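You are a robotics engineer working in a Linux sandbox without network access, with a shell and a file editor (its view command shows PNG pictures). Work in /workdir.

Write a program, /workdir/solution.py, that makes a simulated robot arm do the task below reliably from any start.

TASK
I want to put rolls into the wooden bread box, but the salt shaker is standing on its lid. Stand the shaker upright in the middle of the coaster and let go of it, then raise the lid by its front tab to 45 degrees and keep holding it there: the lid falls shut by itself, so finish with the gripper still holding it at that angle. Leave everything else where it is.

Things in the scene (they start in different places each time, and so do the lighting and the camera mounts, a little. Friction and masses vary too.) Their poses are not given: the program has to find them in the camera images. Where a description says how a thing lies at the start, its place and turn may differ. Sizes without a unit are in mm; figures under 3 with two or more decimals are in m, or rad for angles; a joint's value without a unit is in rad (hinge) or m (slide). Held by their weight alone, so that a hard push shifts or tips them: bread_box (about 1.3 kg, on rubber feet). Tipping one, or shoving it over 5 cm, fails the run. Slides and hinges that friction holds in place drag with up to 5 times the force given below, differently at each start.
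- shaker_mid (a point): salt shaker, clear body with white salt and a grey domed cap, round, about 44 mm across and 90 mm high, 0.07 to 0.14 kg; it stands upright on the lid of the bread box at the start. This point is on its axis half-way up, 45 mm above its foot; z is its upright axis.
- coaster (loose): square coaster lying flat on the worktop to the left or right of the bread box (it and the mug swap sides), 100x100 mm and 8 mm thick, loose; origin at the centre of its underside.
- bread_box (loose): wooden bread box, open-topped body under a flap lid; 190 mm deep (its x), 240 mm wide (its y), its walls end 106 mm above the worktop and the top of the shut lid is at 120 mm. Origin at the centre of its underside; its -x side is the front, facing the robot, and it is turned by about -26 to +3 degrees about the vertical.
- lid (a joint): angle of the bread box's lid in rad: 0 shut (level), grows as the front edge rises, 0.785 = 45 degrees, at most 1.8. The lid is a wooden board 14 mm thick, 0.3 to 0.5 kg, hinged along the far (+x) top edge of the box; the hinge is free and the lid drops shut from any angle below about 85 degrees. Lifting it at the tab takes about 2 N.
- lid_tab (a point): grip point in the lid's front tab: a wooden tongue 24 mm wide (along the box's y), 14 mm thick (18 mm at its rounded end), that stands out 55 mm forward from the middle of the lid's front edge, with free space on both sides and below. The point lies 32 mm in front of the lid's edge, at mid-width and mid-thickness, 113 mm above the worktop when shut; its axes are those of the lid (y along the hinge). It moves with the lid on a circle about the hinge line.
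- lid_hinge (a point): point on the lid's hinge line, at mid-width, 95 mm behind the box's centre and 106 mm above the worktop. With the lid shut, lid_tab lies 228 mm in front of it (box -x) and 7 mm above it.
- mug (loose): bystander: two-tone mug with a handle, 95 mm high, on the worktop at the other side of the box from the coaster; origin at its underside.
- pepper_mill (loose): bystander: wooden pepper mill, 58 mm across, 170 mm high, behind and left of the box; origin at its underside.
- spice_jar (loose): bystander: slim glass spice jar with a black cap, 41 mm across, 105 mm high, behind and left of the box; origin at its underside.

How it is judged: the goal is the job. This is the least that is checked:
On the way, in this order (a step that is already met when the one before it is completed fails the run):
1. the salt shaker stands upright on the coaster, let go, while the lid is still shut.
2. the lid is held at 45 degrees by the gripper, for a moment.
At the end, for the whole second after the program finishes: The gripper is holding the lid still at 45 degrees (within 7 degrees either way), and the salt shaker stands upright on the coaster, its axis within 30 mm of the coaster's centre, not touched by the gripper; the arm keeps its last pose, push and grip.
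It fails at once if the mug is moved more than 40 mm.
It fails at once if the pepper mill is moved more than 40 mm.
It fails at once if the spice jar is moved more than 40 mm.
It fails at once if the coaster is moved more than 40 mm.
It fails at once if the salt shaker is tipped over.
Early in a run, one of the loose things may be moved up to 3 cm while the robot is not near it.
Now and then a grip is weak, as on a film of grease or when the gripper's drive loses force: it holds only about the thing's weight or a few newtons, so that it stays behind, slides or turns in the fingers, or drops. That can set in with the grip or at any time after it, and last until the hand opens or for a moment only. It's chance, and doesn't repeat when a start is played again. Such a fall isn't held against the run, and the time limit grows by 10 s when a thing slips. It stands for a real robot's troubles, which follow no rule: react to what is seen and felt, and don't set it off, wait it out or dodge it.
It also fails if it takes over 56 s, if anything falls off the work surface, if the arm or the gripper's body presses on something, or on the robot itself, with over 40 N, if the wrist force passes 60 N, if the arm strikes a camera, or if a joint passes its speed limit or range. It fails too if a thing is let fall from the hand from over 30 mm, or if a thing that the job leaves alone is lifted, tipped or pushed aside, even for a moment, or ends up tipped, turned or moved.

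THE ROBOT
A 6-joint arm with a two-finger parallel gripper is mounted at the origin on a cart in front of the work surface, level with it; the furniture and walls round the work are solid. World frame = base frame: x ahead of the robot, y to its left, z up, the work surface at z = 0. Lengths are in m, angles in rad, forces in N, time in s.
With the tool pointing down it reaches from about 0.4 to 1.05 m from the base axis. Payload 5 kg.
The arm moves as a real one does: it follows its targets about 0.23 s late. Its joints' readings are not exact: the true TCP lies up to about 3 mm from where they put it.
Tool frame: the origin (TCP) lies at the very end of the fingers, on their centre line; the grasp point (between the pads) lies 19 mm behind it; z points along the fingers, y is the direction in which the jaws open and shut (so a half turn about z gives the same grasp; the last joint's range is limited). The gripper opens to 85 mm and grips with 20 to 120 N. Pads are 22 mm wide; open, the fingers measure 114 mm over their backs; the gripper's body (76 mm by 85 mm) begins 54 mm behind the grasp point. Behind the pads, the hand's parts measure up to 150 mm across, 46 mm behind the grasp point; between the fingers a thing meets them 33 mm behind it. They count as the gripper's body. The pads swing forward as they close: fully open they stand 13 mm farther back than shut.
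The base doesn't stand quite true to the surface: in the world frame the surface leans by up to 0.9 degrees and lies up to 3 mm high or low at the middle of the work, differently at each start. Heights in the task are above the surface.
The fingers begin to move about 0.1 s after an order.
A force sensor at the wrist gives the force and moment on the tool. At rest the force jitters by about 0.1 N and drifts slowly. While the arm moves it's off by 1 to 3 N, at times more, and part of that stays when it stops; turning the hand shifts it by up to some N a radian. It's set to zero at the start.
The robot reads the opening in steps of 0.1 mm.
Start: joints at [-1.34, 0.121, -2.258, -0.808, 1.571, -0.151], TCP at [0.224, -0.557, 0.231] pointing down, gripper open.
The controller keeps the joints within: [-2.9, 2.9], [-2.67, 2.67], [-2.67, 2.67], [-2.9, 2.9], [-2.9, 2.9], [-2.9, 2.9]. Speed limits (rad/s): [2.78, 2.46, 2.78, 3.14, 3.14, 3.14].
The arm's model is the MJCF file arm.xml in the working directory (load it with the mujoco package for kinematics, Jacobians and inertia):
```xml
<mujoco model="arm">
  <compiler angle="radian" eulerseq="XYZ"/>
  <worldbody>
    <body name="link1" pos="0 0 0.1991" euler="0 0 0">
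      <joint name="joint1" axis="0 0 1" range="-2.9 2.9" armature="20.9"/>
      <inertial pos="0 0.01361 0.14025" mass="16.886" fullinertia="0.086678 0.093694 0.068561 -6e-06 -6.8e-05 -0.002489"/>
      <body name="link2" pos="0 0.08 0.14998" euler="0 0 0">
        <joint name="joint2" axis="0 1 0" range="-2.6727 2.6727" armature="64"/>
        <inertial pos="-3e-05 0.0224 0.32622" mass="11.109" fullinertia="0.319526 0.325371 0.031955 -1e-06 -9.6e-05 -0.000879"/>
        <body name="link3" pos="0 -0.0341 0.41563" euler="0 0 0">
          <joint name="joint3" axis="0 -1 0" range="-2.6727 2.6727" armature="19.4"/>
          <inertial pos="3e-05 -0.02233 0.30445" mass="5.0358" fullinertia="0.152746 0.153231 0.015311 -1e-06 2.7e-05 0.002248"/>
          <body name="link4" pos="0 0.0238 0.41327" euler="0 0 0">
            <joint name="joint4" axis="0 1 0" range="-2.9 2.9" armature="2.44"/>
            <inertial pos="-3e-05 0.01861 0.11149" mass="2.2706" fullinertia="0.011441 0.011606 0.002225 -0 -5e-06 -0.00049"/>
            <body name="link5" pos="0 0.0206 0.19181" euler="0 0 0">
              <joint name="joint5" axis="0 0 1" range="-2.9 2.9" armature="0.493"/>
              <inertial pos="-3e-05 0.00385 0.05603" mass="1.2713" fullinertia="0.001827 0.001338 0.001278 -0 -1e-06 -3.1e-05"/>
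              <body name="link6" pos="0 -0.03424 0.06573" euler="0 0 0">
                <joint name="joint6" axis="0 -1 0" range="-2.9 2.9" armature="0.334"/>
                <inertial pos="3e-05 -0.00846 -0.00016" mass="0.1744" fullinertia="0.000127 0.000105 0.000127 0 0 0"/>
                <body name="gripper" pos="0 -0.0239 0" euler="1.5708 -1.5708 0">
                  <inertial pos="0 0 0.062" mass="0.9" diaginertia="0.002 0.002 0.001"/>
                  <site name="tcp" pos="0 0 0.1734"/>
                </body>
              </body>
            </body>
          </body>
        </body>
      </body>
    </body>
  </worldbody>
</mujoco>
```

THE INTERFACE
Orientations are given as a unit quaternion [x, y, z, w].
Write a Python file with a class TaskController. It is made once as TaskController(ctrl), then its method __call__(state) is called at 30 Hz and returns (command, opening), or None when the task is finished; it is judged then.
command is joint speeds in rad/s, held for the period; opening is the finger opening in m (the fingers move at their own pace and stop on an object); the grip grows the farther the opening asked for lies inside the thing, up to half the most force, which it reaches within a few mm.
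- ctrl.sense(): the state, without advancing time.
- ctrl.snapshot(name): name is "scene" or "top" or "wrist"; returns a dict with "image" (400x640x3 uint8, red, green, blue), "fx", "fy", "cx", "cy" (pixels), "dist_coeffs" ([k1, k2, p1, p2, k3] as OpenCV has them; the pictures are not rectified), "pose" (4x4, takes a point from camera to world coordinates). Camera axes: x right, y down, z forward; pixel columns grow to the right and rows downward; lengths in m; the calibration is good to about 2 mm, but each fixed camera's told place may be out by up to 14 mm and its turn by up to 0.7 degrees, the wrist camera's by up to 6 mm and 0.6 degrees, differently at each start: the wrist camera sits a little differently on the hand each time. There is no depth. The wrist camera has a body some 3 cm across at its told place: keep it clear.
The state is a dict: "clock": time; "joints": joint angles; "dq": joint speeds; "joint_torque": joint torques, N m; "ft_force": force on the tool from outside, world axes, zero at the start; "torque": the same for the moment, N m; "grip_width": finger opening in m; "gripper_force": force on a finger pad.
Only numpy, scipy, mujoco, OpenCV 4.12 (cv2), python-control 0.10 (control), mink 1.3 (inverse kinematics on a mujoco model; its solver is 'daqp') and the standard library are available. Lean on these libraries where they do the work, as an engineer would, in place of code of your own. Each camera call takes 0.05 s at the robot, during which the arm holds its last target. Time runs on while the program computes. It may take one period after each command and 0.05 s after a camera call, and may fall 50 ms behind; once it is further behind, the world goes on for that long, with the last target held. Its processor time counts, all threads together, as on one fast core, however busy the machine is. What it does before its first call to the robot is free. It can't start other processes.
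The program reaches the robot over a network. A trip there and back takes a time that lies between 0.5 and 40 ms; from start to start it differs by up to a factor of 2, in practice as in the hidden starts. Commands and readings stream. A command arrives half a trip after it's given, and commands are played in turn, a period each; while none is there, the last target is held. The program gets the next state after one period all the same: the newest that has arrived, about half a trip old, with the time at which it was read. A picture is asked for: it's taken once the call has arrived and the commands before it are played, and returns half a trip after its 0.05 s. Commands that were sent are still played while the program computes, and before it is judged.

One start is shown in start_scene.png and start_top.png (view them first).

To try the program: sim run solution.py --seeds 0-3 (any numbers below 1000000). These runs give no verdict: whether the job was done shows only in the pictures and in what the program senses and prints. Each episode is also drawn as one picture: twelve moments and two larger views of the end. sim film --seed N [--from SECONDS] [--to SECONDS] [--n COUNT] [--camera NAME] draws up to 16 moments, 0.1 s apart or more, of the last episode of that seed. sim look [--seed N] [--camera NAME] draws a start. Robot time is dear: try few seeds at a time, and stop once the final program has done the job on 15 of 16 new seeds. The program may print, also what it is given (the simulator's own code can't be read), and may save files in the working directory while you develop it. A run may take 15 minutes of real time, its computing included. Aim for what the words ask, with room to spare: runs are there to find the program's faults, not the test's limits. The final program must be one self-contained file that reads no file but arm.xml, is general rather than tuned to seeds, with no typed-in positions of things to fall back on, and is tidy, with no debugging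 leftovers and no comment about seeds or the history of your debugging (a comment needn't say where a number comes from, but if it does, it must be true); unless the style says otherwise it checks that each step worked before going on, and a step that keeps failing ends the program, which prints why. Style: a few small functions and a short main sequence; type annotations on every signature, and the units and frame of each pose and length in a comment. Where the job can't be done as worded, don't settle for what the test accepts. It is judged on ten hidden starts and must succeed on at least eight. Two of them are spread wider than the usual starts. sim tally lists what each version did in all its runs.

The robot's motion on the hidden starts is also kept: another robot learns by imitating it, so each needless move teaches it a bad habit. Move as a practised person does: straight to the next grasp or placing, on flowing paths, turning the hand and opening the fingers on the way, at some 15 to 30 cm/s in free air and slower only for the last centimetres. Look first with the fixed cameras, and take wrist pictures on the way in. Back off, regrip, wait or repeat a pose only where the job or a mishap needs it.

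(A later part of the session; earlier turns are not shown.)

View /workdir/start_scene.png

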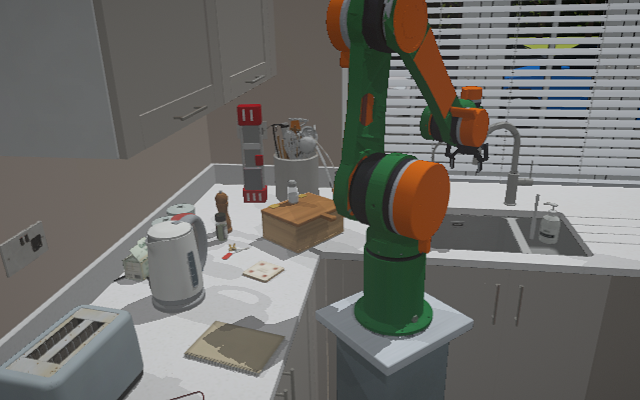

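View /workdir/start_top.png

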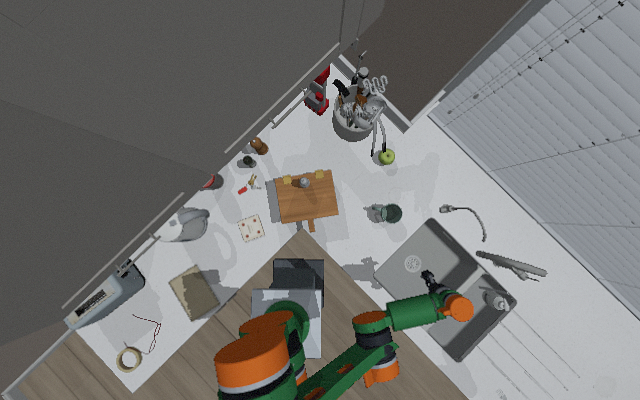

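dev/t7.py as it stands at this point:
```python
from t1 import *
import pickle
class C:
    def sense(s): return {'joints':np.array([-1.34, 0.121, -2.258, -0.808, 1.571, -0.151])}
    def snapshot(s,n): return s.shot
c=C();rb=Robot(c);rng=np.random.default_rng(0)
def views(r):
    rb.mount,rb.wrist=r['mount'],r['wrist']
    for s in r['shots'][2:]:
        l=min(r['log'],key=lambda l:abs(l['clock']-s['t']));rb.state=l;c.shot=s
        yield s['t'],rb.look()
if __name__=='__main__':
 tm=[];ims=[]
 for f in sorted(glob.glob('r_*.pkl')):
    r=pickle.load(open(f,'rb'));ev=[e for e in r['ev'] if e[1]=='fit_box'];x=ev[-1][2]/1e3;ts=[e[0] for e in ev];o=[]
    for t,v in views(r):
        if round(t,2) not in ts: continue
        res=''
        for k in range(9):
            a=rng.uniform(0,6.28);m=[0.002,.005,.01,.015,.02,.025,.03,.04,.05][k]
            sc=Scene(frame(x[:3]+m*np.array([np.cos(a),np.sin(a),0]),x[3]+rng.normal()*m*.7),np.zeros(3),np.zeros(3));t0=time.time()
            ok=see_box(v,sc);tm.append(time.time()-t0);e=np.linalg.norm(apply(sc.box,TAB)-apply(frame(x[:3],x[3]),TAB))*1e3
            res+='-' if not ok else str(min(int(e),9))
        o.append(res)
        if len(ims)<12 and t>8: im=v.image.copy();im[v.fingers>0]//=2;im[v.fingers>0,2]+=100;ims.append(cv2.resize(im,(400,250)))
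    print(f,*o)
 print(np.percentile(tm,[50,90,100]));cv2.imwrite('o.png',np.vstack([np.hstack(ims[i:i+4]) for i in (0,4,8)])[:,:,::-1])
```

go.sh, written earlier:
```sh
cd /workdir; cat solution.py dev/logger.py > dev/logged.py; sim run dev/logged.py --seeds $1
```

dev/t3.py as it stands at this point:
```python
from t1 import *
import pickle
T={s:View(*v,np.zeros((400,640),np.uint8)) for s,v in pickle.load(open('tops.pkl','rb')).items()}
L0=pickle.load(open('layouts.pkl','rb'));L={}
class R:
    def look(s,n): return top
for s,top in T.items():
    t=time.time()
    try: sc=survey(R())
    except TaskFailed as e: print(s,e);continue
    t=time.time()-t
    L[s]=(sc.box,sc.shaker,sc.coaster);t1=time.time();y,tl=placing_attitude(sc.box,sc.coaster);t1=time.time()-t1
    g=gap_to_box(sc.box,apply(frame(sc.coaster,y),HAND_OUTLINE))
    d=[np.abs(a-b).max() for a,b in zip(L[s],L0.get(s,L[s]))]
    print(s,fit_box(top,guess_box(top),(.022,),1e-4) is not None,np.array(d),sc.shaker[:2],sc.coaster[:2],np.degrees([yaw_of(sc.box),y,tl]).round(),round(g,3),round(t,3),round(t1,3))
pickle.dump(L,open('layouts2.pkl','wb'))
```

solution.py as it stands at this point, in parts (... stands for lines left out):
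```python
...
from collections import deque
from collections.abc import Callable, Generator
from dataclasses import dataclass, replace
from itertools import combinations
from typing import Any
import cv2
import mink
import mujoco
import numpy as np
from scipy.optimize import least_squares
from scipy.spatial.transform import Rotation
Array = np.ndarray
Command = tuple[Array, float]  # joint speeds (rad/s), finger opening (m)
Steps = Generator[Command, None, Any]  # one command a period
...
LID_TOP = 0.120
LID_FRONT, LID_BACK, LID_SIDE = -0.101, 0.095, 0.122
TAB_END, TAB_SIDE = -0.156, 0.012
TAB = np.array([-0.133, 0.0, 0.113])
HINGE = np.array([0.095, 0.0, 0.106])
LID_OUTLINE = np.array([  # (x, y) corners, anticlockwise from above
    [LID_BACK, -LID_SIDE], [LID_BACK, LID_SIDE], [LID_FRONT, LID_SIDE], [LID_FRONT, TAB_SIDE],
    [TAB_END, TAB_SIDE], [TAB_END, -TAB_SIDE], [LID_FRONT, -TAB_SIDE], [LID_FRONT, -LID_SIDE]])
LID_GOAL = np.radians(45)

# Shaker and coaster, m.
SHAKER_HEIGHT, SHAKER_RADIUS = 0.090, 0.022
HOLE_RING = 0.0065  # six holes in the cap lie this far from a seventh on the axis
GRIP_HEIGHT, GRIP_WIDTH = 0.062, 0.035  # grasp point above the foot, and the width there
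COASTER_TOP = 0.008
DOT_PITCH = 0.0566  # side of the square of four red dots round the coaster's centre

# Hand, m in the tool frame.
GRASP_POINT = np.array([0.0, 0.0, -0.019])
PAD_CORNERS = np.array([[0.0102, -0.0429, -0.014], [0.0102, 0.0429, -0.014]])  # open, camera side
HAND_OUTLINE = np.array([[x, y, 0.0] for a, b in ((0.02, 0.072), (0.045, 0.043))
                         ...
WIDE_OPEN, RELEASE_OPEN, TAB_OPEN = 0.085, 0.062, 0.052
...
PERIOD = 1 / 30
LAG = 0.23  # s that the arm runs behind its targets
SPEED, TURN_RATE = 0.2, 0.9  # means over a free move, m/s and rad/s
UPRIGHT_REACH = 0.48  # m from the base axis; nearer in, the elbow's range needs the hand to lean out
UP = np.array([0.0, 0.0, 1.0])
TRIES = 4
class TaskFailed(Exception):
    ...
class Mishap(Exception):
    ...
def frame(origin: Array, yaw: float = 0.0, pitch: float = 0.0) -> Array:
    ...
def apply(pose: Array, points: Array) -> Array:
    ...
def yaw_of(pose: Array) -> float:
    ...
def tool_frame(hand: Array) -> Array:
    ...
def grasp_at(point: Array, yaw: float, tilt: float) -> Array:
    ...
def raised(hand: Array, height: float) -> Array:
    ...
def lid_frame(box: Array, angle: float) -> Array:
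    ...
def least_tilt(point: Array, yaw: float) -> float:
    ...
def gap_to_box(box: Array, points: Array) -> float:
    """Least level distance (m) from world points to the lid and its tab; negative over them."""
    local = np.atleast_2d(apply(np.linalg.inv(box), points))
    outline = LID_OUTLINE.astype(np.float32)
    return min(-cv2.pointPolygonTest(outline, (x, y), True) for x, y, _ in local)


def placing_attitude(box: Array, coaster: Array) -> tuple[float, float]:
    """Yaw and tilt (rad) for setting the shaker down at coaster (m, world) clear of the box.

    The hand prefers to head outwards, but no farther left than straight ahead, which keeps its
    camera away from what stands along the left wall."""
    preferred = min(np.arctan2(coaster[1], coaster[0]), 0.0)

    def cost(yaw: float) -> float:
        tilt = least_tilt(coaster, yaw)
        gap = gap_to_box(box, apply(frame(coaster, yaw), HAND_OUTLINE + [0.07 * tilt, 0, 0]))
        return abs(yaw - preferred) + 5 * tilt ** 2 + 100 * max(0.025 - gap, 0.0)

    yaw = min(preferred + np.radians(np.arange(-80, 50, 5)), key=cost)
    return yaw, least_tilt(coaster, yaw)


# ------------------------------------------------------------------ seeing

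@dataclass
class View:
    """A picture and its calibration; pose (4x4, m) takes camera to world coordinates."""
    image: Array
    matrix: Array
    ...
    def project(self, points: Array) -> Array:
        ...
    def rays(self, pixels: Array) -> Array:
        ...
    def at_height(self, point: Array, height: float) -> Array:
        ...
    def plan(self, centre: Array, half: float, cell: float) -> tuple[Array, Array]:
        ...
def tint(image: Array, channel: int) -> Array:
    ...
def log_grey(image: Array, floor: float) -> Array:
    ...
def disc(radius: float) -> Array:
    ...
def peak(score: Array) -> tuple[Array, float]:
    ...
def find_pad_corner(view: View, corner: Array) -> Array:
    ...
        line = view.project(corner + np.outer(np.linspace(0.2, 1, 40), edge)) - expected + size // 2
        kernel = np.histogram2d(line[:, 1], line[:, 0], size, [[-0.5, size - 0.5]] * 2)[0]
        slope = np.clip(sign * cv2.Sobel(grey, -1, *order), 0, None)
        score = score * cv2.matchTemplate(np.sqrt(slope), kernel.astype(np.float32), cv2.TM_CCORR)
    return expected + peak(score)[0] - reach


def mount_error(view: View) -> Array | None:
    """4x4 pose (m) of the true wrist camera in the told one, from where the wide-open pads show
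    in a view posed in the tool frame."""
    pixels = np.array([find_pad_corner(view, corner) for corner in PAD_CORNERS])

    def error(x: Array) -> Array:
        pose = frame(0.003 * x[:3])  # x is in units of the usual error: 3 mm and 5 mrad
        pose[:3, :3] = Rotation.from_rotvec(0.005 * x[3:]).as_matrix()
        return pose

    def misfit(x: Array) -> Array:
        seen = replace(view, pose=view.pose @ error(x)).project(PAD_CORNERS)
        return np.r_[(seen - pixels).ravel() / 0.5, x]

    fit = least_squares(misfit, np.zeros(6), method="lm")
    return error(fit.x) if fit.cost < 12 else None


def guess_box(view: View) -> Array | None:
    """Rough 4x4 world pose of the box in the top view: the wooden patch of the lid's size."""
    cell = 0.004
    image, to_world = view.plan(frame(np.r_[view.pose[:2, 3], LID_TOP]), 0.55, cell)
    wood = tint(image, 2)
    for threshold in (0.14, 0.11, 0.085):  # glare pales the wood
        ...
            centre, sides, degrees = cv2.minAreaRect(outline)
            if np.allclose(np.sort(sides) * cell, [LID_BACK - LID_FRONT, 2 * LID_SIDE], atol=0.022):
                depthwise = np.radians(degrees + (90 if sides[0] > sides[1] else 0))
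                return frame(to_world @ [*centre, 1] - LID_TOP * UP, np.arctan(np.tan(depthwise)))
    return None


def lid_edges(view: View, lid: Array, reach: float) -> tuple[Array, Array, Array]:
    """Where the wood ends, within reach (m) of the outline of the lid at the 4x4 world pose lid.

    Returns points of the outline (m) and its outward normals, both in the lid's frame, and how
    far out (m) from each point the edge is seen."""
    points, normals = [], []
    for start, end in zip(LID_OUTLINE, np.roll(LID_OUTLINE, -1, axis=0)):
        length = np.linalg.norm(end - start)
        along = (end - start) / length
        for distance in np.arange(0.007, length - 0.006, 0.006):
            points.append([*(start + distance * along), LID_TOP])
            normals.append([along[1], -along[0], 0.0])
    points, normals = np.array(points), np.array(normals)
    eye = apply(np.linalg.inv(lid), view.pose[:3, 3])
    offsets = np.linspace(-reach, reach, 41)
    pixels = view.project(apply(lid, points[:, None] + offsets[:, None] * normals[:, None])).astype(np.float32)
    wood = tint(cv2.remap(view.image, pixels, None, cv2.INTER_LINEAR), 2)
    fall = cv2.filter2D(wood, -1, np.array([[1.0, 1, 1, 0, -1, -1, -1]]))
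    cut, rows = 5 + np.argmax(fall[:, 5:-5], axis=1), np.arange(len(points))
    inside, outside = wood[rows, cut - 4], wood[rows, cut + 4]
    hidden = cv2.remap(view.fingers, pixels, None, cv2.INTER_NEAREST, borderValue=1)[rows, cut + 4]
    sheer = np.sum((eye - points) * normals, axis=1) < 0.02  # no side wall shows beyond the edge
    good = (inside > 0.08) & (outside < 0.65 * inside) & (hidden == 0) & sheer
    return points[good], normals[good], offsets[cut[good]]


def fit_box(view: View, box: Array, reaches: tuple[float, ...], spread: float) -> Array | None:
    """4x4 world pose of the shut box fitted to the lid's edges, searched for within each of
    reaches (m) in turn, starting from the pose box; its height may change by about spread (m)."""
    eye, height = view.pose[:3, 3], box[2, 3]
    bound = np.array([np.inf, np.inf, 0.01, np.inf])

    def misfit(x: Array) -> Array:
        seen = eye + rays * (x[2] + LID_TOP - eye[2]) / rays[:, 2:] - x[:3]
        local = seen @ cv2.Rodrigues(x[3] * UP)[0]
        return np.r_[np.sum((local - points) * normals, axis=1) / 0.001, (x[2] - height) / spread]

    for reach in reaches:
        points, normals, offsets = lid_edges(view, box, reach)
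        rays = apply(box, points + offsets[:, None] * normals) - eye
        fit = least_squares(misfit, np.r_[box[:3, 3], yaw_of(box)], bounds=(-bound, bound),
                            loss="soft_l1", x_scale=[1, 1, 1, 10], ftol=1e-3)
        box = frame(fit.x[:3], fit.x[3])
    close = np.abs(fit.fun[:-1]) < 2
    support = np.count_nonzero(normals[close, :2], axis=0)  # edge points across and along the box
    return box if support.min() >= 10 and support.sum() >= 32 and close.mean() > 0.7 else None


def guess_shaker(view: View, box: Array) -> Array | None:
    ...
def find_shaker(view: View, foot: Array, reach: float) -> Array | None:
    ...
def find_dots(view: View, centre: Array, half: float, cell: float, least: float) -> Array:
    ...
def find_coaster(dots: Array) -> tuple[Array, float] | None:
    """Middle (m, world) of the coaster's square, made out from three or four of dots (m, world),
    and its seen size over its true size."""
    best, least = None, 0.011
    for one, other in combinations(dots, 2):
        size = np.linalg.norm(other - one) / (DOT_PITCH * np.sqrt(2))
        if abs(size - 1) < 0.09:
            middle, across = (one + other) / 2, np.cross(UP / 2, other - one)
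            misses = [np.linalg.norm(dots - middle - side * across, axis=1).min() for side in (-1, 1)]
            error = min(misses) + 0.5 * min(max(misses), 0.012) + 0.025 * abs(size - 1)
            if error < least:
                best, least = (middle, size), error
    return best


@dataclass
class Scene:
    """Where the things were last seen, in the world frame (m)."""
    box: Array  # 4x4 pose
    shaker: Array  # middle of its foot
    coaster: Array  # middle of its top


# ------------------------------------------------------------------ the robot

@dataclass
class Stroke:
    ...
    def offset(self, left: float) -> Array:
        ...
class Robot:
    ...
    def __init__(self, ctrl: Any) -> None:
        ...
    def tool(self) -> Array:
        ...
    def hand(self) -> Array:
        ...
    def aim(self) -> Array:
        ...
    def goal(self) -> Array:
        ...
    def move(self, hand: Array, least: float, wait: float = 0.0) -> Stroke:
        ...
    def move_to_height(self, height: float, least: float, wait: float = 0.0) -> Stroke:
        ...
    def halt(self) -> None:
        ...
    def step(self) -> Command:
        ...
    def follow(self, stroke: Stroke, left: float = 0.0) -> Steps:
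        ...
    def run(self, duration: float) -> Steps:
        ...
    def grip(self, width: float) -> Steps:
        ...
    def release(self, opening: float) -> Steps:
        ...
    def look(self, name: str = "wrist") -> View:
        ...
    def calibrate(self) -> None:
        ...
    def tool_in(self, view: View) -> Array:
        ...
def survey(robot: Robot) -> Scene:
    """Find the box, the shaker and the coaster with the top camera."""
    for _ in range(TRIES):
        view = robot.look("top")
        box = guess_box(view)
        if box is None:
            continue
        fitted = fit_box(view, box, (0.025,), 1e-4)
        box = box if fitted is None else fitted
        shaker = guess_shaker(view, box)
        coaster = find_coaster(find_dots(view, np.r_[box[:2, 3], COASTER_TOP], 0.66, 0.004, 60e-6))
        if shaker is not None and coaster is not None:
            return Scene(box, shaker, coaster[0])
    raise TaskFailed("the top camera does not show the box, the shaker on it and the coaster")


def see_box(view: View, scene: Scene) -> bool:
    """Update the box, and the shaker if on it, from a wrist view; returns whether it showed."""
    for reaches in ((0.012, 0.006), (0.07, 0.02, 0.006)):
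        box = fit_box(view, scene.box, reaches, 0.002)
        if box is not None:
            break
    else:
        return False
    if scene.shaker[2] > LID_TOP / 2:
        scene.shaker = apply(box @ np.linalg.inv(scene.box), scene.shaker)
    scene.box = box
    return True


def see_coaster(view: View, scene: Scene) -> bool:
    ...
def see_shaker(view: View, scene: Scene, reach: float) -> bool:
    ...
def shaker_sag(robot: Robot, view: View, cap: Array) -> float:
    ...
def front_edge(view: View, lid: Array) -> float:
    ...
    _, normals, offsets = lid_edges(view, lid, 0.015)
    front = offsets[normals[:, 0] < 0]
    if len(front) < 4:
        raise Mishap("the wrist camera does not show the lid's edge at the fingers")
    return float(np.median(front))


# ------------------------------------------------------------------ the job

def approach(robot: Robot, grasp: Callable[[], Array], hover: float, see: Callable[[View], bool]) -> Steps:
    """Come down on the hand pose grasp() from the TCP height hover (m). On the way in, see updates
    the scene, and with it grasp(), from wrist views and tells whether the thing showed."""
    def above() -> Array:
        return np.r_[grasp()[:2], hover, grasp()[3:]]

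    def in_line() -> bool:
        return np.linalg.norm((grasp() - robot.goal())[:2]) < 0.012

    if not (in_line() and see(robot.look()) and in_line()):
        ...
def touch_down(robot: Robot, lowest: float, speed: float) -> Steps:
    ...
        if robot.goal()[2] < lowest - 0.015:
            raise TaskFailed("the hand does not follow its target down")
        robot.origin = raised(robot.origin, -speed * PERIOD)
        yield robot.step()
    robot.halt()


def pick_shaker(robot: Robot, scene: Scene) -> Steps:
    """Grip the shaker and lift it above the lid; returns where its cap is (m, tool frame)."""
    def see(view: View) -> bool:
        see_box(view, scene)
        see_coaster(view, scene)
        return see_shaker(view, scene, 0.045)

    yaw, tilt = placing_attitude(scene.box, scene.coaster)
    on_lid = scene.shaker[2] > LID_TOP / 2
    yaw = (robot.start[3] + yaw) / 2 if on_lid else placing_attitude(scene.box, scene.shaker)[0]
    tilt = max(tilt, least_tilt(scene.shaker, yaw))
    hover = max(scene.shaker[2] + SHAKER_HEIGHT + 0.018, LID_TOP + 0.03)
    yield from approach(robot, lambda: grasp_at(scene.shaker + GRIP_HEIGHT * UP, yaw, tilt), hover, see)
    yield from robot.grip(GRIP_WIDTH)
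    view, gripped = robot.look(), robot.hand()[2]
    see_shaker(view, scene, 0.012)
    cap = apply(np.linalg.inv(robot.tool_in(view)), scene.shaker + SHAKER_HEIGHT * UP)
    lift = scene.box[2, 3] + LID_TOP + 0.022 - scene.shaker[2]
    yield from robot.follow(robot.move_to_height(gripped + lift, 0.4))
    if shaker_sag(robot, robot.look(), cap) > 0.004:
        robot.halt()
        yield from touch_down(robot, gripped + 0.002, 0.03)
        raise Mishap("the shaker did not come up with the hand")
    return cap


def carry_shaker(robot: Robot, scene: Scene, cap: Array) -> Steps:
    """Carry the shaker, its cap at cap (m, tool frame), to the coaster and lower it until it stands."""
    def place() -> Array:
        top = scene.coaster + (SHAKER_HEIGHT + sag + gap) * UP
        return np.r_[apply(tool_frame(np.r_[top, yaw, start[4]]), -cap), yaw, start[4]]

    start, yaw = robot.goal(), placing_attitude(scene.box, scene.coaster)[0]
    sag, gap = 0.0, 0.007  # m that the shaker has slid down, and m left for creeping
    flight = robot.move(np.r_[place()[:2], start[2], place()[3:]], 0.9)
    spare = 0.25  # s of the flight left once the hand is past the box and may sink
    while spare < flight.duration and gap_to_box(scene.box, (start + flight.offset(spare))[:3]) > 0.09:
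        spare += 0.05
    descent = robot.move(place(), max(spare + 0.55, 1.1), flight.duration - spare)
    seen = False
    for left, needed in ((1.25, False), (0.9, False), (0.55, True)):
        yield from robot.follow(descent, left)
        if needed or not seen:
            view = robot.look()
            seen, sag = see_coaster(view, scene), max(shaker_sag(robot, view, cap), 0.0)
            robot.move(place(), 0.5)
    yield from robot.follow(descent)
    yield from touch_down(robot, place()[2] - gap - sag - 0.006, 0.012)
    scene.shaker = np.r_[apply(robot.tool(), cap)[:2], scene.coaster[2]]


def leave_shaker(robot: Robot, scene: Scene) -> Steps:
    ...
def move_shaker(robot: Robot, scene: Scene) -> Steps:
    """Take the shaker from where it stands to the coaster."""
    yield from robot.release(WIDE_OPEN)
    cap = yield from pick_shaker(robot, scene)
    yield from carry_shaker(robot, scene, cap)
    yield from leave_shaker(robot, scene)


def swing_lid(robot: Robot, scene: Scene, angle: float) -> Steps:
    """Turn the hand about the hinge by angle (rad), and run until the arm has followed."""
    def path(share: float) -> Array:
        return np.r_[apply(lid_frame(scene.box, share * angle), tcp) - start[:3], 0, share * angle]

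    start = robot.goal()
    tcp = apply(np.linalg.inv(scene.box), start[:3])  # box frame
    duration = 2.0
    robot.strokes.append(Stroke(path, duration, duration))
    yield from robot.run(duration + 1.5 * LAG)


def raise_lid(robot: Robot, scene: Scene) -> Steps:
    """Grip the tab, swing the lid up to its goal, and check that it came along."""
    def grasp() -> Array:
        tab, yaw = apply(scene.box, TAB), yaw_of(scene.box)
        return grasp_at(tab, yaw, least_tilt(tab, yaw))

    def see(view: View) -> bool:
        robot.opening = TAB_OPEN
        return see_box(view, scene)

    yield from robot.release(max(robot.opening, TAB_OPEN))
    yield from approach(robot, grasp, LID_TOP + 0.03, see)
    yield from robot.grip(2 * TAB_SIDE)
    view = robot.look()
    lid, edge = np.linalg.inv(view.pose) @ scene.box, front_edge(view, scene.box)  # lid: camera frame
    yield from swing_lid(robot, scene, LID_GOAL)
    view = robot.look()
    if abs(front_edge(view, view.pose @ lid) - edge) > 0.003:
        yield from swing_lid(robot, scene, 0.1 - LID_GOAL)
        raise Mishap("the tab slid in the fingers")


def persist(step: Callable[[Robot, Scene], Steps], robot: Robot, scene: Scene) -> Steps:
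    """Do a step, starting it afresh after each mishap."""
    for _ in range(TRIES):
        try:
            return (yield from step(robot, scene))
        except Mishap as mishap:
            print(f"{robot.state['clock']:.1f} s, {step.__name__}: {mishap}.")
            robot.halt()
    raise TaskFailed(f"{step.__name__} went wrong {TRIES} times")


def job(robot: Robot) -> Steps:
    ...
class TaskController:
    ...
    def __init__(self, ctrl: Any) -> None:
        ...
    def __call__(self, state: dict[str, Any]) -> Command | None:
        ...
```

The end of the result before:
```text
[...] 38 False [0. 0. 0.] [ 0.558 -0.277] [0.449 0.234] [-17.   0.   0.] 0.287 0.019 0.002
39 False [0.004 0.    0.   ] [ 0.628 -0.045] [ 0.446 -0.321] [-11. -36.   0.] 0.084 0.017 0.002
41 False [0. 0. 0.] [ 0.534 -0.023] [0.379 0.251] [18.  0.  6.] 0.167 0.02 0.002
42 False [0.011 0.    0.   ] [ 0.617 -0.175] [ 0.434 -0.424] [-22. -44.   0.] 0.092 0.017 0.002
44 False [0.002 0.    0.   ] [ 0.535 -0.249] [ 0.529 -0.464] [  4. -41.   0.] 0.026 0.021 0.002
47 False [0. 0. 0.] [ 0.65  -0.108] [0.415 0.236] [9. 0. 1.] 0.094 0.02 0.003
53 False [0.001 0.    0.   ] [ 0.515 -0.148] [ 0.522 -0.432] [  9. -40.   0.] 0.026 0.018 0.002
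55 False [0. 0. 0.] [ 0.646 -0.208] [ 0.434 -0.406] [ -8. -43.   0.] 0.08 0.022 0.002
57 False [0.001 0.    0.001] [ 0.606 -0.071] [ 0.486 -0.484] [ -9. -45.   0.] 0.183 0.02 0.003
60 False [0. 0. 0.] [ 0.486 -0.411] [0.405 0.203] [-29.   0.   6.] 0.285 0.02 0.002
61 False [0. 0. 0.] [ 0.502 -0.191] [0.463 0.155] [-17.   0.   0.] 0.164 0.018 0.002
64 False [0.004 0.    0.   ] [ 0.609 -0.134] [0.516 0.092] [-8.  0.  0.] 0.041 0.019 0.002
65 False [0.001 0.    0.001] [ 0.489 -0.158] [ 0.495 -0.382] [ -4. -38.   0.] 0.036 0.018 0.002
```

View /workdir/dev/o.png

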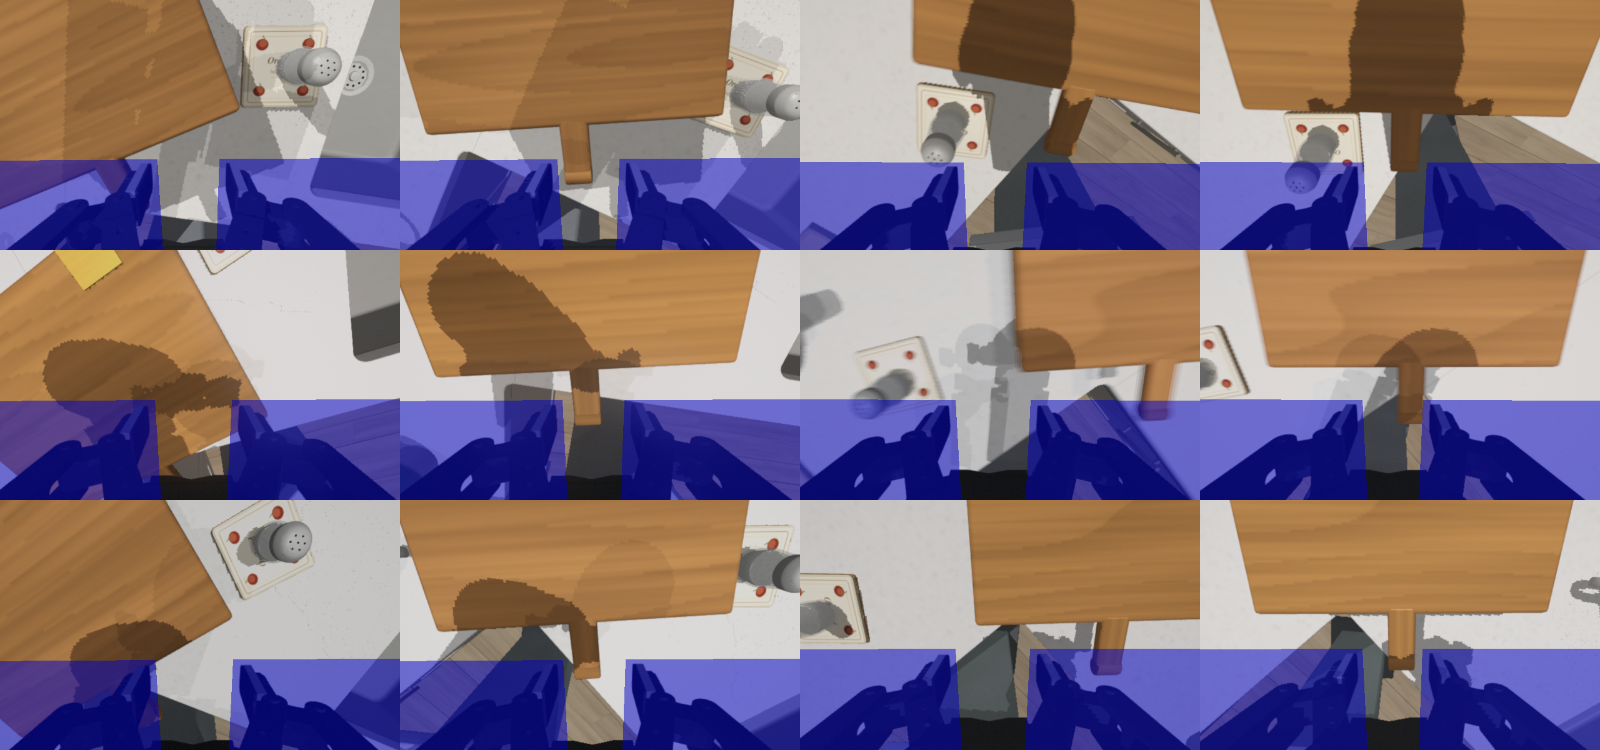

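```bash
cd /workdir; python - <<'E'
s=open('solution.py').read()
def rep(a,b):
    global s
    assert s.count(a)==1,a
    s=s.replace(a,b)
rep('''        fitted = fit_box(view, box, (0.025,), 1e-4)
        box = box if fitted is None else fitted
''','')
rep(''', spread: float) -> Array | None:''',''') -> Array | None:''')
rep("starting from the pose box; its height may change by about spread (m).","starting from the pose box.")
rep("(x[2] - height) / spread]","(x[2] - height) / 0.002]")
rep("reaches, 0.002)","reaches)")
rep("ftol=1e-3)","ftol=1e-2, max_nfev=8)")
rep("0.062, 0.035","0.064, 0.035")
rep('''        rays = apply(box, points + offsets''','''        if len(points) < 30:
            return None
        rays = apply(box, points + offsets''')
rep("support.min() >= 10 and support.sum() >= 32 and close.mean() > 0.7","support.min() >= 10 and close.mean() > 0.75")
open('solution.py','w').write(s)
E
cd dev; sed -i 's/fit_box(top,guess_box(top),(.022,),1e-4) is not None,//' t3.py; python t3.py | awk '{print $1,$2,$3,$4}' | tr '\n' ' '; python t7.py; python - <<'E'
from t7 import *
ims=[]
for f in ('r_217030021.pkl','r_217215433.pkl','r_217051263.pkl','r_217429233.pkl'):
    r=pickle.load(open(f,'rb'));x=[e for e in r['ev'] if e[1]=='fit_box'][-1][2]/1e3;b=frame(x[:3],x[3])
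    for t,v in list(views(r))[:2]:
        p,n,o=lid_edges(v,b,.006);im=v.image.copy()
        for q in v.project(apply(b,p+n*o[:,None])) if len(p) else []: cv2.circle(im,tuple(q.astype(int)),3,(0,0,255),-1)
        ims.append(cv2.resize(im,(480,300)))
cv2.imwrite('o.png',np.vstack([np.hstack(ims[i:i+4]) for i in (0,4)])[:,:,::-1])
E
```

View /workdir/dev/o.png

```text
3 [0.005 0. 0. 4 [0.012 0. 0.001] 5 [0.003 0. 0.001] 6 [0.004 0.001 0. 7 [0.008 0.001 0. 8 [0.003 0.001 0.001] 9 [0. 0. 0.] 10 [0.011 0. 0.001] 11 [0.01 0. 0. 12 [0.008 0. 0. 13 [0.004 0. 0. 14 [0.008 0. 0. 15 [0.048 0. 0. 16 [0.01 0. 0.001] 17 [0.016 0.001 0.001] 18 [0.004 0.001 0. 19 [0.003 0. 0. 20 [0.038 0. 0. 21 [0.005 0. 0.001] 22 [0.009 0. 0.001] 23 [0.001 0. 0.001] 24 [0.002 0.001 0. 25 [0.005 0. 0.001] 26 [0.006 0.001 0. 27 [0.011 0. 0.001] 28 [0.003 0. 0. 29 [0.015 0. 0. 30 [0.004 0.001 0.001] 31 [0.003 0.001 0.001] 32 [0.003 0. 0.001] 33 [0.004 0. 0. 34 [0.009 0. 0.001] 35 [0.004 0.001 0. 36 [0.017 0. 0.001] 37 [0.003 0. 0.001] 38 [0. 0. 0.] 39 [0.003 0. 0.001] 40 [0.005 0. 0. 41 [0. 0. 0.] 42 [0.011 0. 0. 43 [0.008 0.001 0. 44 [0.012 0. 0. 45 [0.005 0.001 0. 46 [0.008 0.001 0.001] 47 [0.005 0. 0.001] 48 [0.004 0.001 0.001] 49 [0.012 0. 0.001] 50 [0.008 0. 0.001] 51 [0.003 0.001 0. 52 [0.001 0. 0.001] 53 [0.003 0. 0.001] 54 [0.005 0. 0.001] 55 [0. 0. 0.] 56 [0.02 0. 0.001] 57 [0.004 0. 0.001] 58 [0.004 0. 0.001] 59 [0.002 0. 0. 60 [0. 0. 0.] 61 [0. 0. 0.] 62 [0.014 0.001 0.001] 63 [0.005 0. 0.001] 64 [0.004 0. 0. 65 [0.001 0. 0. 66 [0.004 0. 0. 67 [0.007 0. 0.001] 68 [0.005 0. 0.001] 69 [0.004 0. 0.001] 70 [0.009 0. 0. r_216714058.pkl 222222222 222222222 0-0------ 000000000
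r_216719578.pkl 111111111 220222222 000000000
r_217030021.pkl --------- --------- 11111111- 000000000
r_217051263.pkl --------- 323-3--3- 2221---22 000000000
r_217194253.pkl --------- 222222222 --------- 000000000
r_217195087.pkl 33333333- 111211111 00000000- 000000000
r_217200338.pkl 111111111 000100000 000000000 000000000
r_217215433.pkl --------- --------- 000240000 111111111 --------- 000000000
r_217244874.pkl --------- 222222222 77-87---7 222222222 000000000
r_217291199.pkl 111111111 000000000
r_217428662.pkl 333333333 222222222 222222222 000-00-00 000000000 000000000 000000000
r_217428893.pkl 4--3-3-44 000000000 --------- 111111111 000000000
r_217428920.pkl --------- 22222222- 221122222 --------- 000000000 000000000 000000000
r_217429233.pkl --------- 332523333 --------- 000000000
r_217466659.pkl 333333333 111111111 000000000 11--1-1-- 000000000
r_217467338.pkl --------- 222222222 -4----4-- 00000000- 000000000 000000000
r_217468626.pkl 333333333 322363323 222222222 2222228-- 000000000 000000000 000000000
r_217472989.pkl 2---2---- 222522222 111111111 --------- 34344334- 000000000
[0.025 0.039 0.054]
```

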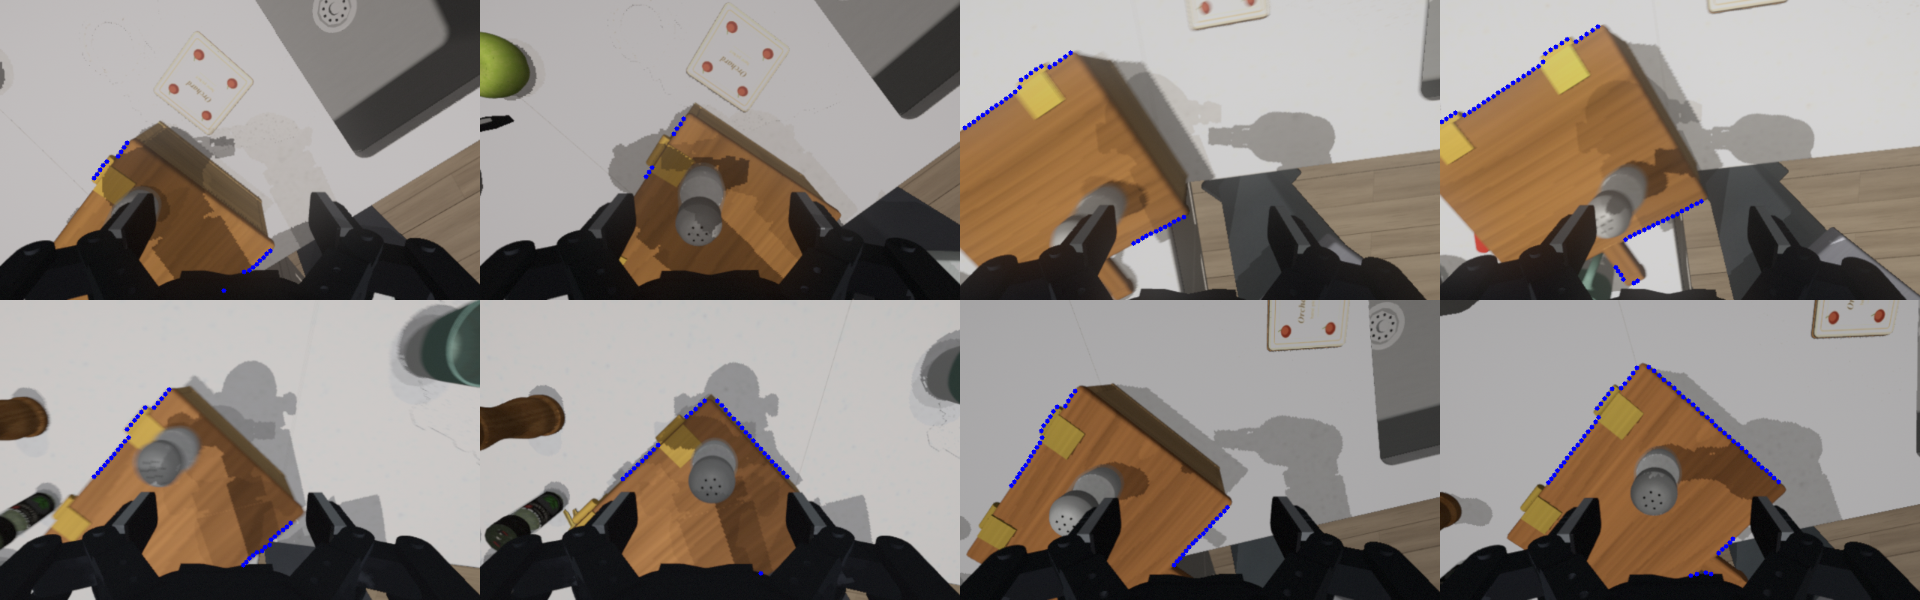

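```bash
cd /workdir; python - <<'E'
s=open('solution.py').read()
def rep(a,b):
    global s
    assert s.count(a)==1,a
    s=s.replace(a,b)
a=s.index("def lid_edges(");b=s.index("def fit_box(")
s=s[:a]+'''def silhouette(eye: Array) -> tuple[Array, Array]:
    """Points (m) along the shut box's outline as seen from eye (m), and their level outward
    normals, all in the box's frame."""
    points, normals = [], []
    for start, end in zip(LID_OUTLINE, np.roll(LID_OUTLINE, -1, axis=0)):
        length = np.linalg.norm(end - start)
        along = (end - start) / length
        normal = np.array([along[1], -along[0]])
        inset, height = 0.0, LID_TOP
        if (eye[:2] - start) @ normal > 0.015:  # a side shows, so the outline is at its foot
            inset, height = (0.0, HINGE[2]) if min(start[0], end[0]) == TAB_END else (0.002, 0.004)
        for distance in np.arange(0.007, length - 0.006, 0.006):
            points.append([*(start + distance * along - inset * normal), height])
            normals.append([*normal, 0.0])
    return np.array(points), np.array(normals)


def box_edges(view: View, box: Array, reach: float) -> tuple[Array, Array, Array]:
    """Where the wood ends, within reach (m) of the outline of the box at a 4x4 world pose.

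    Returns points of the outline (m) and its outward normals, both in the box's frame, and how
    far out (m) from each point the edge is seen."""
    points, normals = silhouette(apply(np.linalg.inv(box), view.pose[:3, 3]))
    offsets = np.linspace(-reach, reach, 41)
    probes = apply(box, points[:, None] + offsets[:, None] * normals[:, None])
    pixels = view.project(probes).astype(np.float32)
    wood = tint(cv2.remap(view.image, pixels, None, cv2.INTER_LINEAR), 2)
    hidden = cv2.remap(view.fingers, pixels, None, cv2.INTER_NEAREST, borderValue=1)
    fall = cv2.filter2D(wood, -1, np.array([[1.0, 1, 1, 0, -1, -1, -1]]))
    cut, rows = 5 + np.argmax(fall[:, 5:-5], axis=1), np.arange(len(points))
    inside, outside = wood[rows, cut - 4], wood[rows, cut + 4]
    good = (inside > 0.08) & (outside < 0.65 * inside) & (hidden[rows, cut + 4] == 0)
    return points[good], normals[good], offsets[cut[good]]


'''+s[b:]
s=s.replace("lid_edges(","box_edges(")
rep("fitted to the lid's edges","fitted to its edges")
rep("seen = eye + rays * (x[2] + LID_TOP - eye[2]) / rays[:, 2:] - x[:3]","seen = eye + rays * (x[2] + points[:, 2:] - eye[2]) / rays[:, 2:] - x[:3]")
a=s.index("def placing_attitude(");b=s.index("# ------------------------------------------------------------------ seeing")
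s=s[:a]+'''def hand_gap(box: Array, spot: Array, yaw: float) -> float:
    """Room (m) between the box and the hand when, heading yaw, it is down at spot (m, world)."""
    lean = np.array([0.07 * least_tilt(spot, yaw), 0, 0])
    return gap_to_box(box, apply(frame(spot, yaw), HAND_OUTLINE + lean))


def low_heading(box: Array, spot: Array) -> float:
    """Yaw (rad) that keeps the hand clear of the box when it is down at spot (m, world).

    The hand prefers to head outwards, but no farther left than straight ahead, which keeps its
    camera away from what stands along the left wall."""
    preferred = min(np.arctan2(spot[1], spot[0]), 0.0)

    def cost(yaw: float) -> float:
        crowding = max(0.025 - hand_gap(box, spot, yaw), 0.0)
        return abs(yaw - preferred) + 5 * least_tilt(spot, yaw) ** 2 + 100 * crowding

    return min(preferred + np.radians(np.arange(-80, 50, 5)), key=cost)


'''+s[b:]
rep('''def pick_shaker(robot: Robot, scene: Scene) -> Steps:
    """Grip the shaker and lift it above the lid; returns where its cap is (m, tool frame)."""''','''def pick_shaker(robot: Robot, scene: Scene, yaw: float, tilt: float) -> Steps:
    """Grip the shaker with the hand at yaw and tilt (rad) and lift it above the lid; returns
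    where its cap is (m, tool frame)."""''')
rep('''    yaw, tilt = placing_attitude(scene.box, scene.coaster)
    on_lid = scene.shaker[2] > LID_TOP / 2
    yaw = (robot.start[3] + yaw) / 2 if on_lid else placing_attitude(scene.box, scene.shaker)[0]
    tilt = max(tilt, least_tilt(scene.shaker, yaw))
''','')
rep('''def carry_shaker(robot: Robot, scene: Scene, cap: Array) -> Steps:
    """Carry the shaker, its cap at cap (m, tool frame), to the coaster and lower it until it stands."""''','''def carry_shaker(robot: Robot, scene: Scene, cap: Array, yaw: float) -> Steps:
    """Carry the shaker, its cap at cap (m, tool frame), to the coaster, turning the hand to yaw
    (rad), and lower it until it stands."""''')
rep("    start, yaw = robot.goal(), placing_attitude(scene.box, scene.coaster)[0]\n","    start = robot.goal()\n")
rep('''            robot.move(place(), 0.5)
    yield from robot.follow(descent)
''','''            if seen and hand_gap(scene.box, scene.coaster, yaw) < 0.012:
                yaw = low_heading(scene.box, scene.coaster)
            correction = robot.move(place(), 0.5)
    yield from robot.follow(correction)
''')
rep('''    yield from robot.release(WIDE_OPEN)
    cap = yield from pick_shaker(robot, scene)
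    yield from carry_shaker(robot, scene, cap)
    yield from leave_shaker(robot, scene)
''','''    place_yaw = low_heading(scene.box, scene.coaster)
    pick_yaw = (robot.start[3] + place_yaw) / 2 if scene.shaker_on_lid else low_heading(scene.box, scene.shaker)
    tilt = max(least_tilt(scene.coaster, place_yaw), least_tilt(scene.shaker, pick_yaw))
    cap = yield from pick_shaker(robot, scene, pick_yaw, tilt)
    yield from carry_shaker(robot, scene, cap, place_yaw)
    yield from leave_shaker(robot, scene)


def regain_shaker(robot: Robot, scene: Scene) -> Steps:
    """After a mishap, open the hand and look for the shaker under it, on the lid or lower down."""
    low = robot.hand()[2] < LID_TOP + 0.025
    yield from robot.release(RELEASE_OPEN if low else WIDE_OPEN)
    if low:
        yield from robot.follow(robot.move_to_height(LID_TOP + 0.03, 0.7))
        robot.opening = WIDE_OPEN
    yield from robot.run(LAG)
    view = robot.look()
    for height in (LID_TOP, COASTER_TOP / 2):
        shaker = find_shaker(view, np.r_[robot.hand()[:2], scene.box[2, 3] + height], 0.09)
        if shaker is not None:
            scene.shaker = shaker
            return
''')
rep('''    coaster: Array  # middle of its top
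''','''    coaster: Array  # middle of its top

    @property
    def shaker_on_lid(self) -> bool:
        """Whether the shaker stands on the box rather than beside it."""
        return self.shaker[2] > LID_TOP / 2
''')
rep("    if scene.shaker[2] > LID_TOP / 2:\n","    if scene.shaker_on_lid:\n")
rep("    yield from robot.release(max(robot.opening, TAB_OPEN))\n","")
a=s.index("def persist(");b=s.index("class TaskController")
s=s[:a]+'''def regain_lid(robot: Robot, scene: Scene) -> Steps:
    """After a mishap, let go of the tab; a lid still in the fingers is first lowered nearly shut."""
    if robot.held:
        angle = robot.goal()[4] - least_tilt(apply(scene.box, TAB), yaw_of(scene.box))
        if angle > 0.1:
            yield from swing_lid(robot, scene, 0.1 - angle)
    yield from robot.release(TAB_OPEN)
    yield from robot.run(LAG)


def persist(step: Action, regain: Action, robot: Robot, scene: Scene) -> Steps:
    """Do a step; after each mishap, regain a state to start from and do it afresh."""
    for attempt in range(TRIES):
        try:
            if attempt:
                yield from regain(robot, scene)
            return (yield from step(robot, scene))
        except Mishap as mishap:
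            print(f"{robot.state['clock']:.1f} s, {step.__name__}: {mishap}.")
            robot.halt()
    raise TaskFailed(f"{step.__name__} went wrong {TRIES} times")


def job(robot: Robot) -> Steps:
    """The main sequence."""
    scene = survey(robot)
    robot.calibrate()
    yield from persist(move_shaker, regain_shaker, robot, scene)
    yield from persist(raise_lid, regain_lid, robot, scene)


'''+s[b:]
rep("        yield from swing_lid(robot, scene, 0.1 - LID_GOAL)\n","")
rep('''# ------------------------------------------------------------------ the job

''','''# ------------------------------------------------------------------ the job

Action = Callable[[Robot, Scene], Steps]


''')
open('solution.py','w').write(s)
E
cd dev; python t7.py; cd ..; bash dev/go.sh 113-120 | grep -v -e drawn -e printed
```

```text
r_216714058.pkl 222222222 222222222 0-0------ 000000000
r_216719578.pkl 111111111 111111111 000000000
r_217030021.pkl 676566666 --------- 11111111- 000000000
r_217051263.pkl 455955555 323133223 622667767 000000000
r_217194253.pkl 111111111 222222222 0--0-0-0- 000000000
r_217195087.pkl 323332332 111211111 333333333 000000000
r_217200338.pkl 000000000 000100000 111111111 000000000
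r_217215433.pkl 443444443 222122222 000440000 100111011 --------- 000000000
r_217244874.pkl 333133333 222222222 474444444 111111111 000000000
r_217291199.pkl 111111111 000000000
r_217428662.pkl 222222222 222222222 222222222 000000009 000000000 000000000 000000000
r_217428893.pkl 332333333 111111111 444444444 000000000 000000000
r_217428920.pkl 333333333 222222222 221022222 --------- 000000000 000000000 000000000
r_217429233.pkl 221222222 221672222 --------- 000000000
r_217466659.pkl 333333333 111111111 000000000 11--1-1-- 000000000
r_217467338.pkl 332323333 222222222 04000044- 00000000- 000000000 000000000
r_217468626.pkl 333333333 322363323 222222222 0100000-- 000000000 000000000 000000000
r_217472989.pkl 555555555 222522222 001011011 --------- 333333333 000000000
[0.027 0.04  0.054]
seed 113: ran (15.77 s)
  peaks (forces smoothed over 0.04 s; joint_speed as a share of its limit): {'wrist_N': 26.66, 'joint_speed': 0.38}
    dev/r_217799363.pkl {'t': 14.4, 'creep': 20, 'Ftd': 31, 'g': 9, 'off': [14.1, 9.8], 'sag': [-0.5, -0.4, -0.4, -0.4], 'edge': [-0.7, -0.7], 'Fsw': 11, 'gend': 59, 'q3': -2.643}
seed 114: ran (14.53 s)
  peaks (forces smoothed over 0.04 s; joint_speed as a share of its limit): {'wrist_N': 21.98, 'joint_speed': 0.41}
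    dev/r_217799293.pkl {'t': 13.2, 'creep': 33, 'Ftd': 26, 'g': 9, 'off': [3.9, -0.1], 'sag': [-0.4, -0.4, -0.4], 'edge': [0.0, 0.0], 'Fsw': 12, 'gend': 59, 'q3': -2.615}
seed 115: ran (15.52 s)
  peaks (forces smoothed over 0.04 s; joint_speed as a share of its limit): {'wrist_N': 15.71, 'joint_speed': 0.39}
    dev/r_217799390.pkl {'t': 14.2, 'creep': 24, 'Ftd': 18, 'g': 7, 'off': [0.1, -0.8], 'sag': [-0.1, -0.1, -0.1], 'edge': [0.0, 0.8], 'Fsw': 10, 'gend': 59, 'q3': -2.639}
seed 116: ran (14.74 s)
  peaks (forces smoothed over 0.04 s; joint_speed as a share of its limit): {'wrist_N': 19.91, 'joint_speed': 0.39}
    dev/r_217799245.pkl {'t': 13.4, 'creep': 24, 'Ftd': 24, 'g': 10, 'off': [0.4, 1.1], 'sag': [-0.2, -0.2, -0.2], 'edge': [0.0, 0.0], 'Fsw': 10, 'gend': 59, 'q3': -2.643}
seed 117: ran (14.97 s)
  peaks (forces smoothed over 0.04 s; joint_speed as a share of its limit): {'wrist_N': 14.09, 'joint_speed': 0.41}
    dev/r_217839312.pkl {'t': 13.6, 'creep': 29, 'Ftd': 16, 'g': 9, 'off': [0.0, -2.1], 'sag': [-0.0, 0.0, -0.0], 'edge': [0.0, 0.0], 'Fsw': 9, 'gend': 59, 'q3': -2.632}
seed 118: ran (15.06 s)
  peaks (forces smoothed over 0.04 s; joint_speed as a share of its limit): {'wrist_N': 12.91, 'joint_speed': 0.4}
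    dev/r_217839478.pkl {'t': 13.7, 'creep': 43, 'Ftd': 8, 'g': 0, 'off': [-9.3, -2.4], 'sag': [-0.1, -0.1, 9.2], 'edge': [-0.7, 0.0], 'Fsw': 15, 'gend': 59, 'q3': -2.639}
seed 119: ran (14.48 s)
  peaks (forces smoothed over 0.04 s; joint_speed as a share of its limit): {'wrist_N': 12.95, 'joint_speed': 0.4}
    dev/r_217840468.pkl {'t': 13.1, 'creep': 23, 'Ftd': 14, 'g': 9, 'off': [-1.1, 0.6], 'sag': [-0.4, -0.1, -0.3], 'edge': [0.0, 0.0], 'Fsw': 7, 'gend': 59, 'q3': -2.639}
seed 120: ran (14.6 s)
  peaks (forces smoothed over 0.04 s; joint_speed as a share of its limit): {'wrist_N': 17.17, 'joint_speed': 0.43}
    dev/r_217847177.pkl {'t': 13.2, 'creep': 22, 'Ftd': 18, 'g': 8, 'off': [-0.8, 0.2], 'sag': [-0.2, -0.2, -0.3], 'edge': [0.0, 0.0], 'Fsw': 13, 'gend': 59, 'q3': -2.547}
8 run
```

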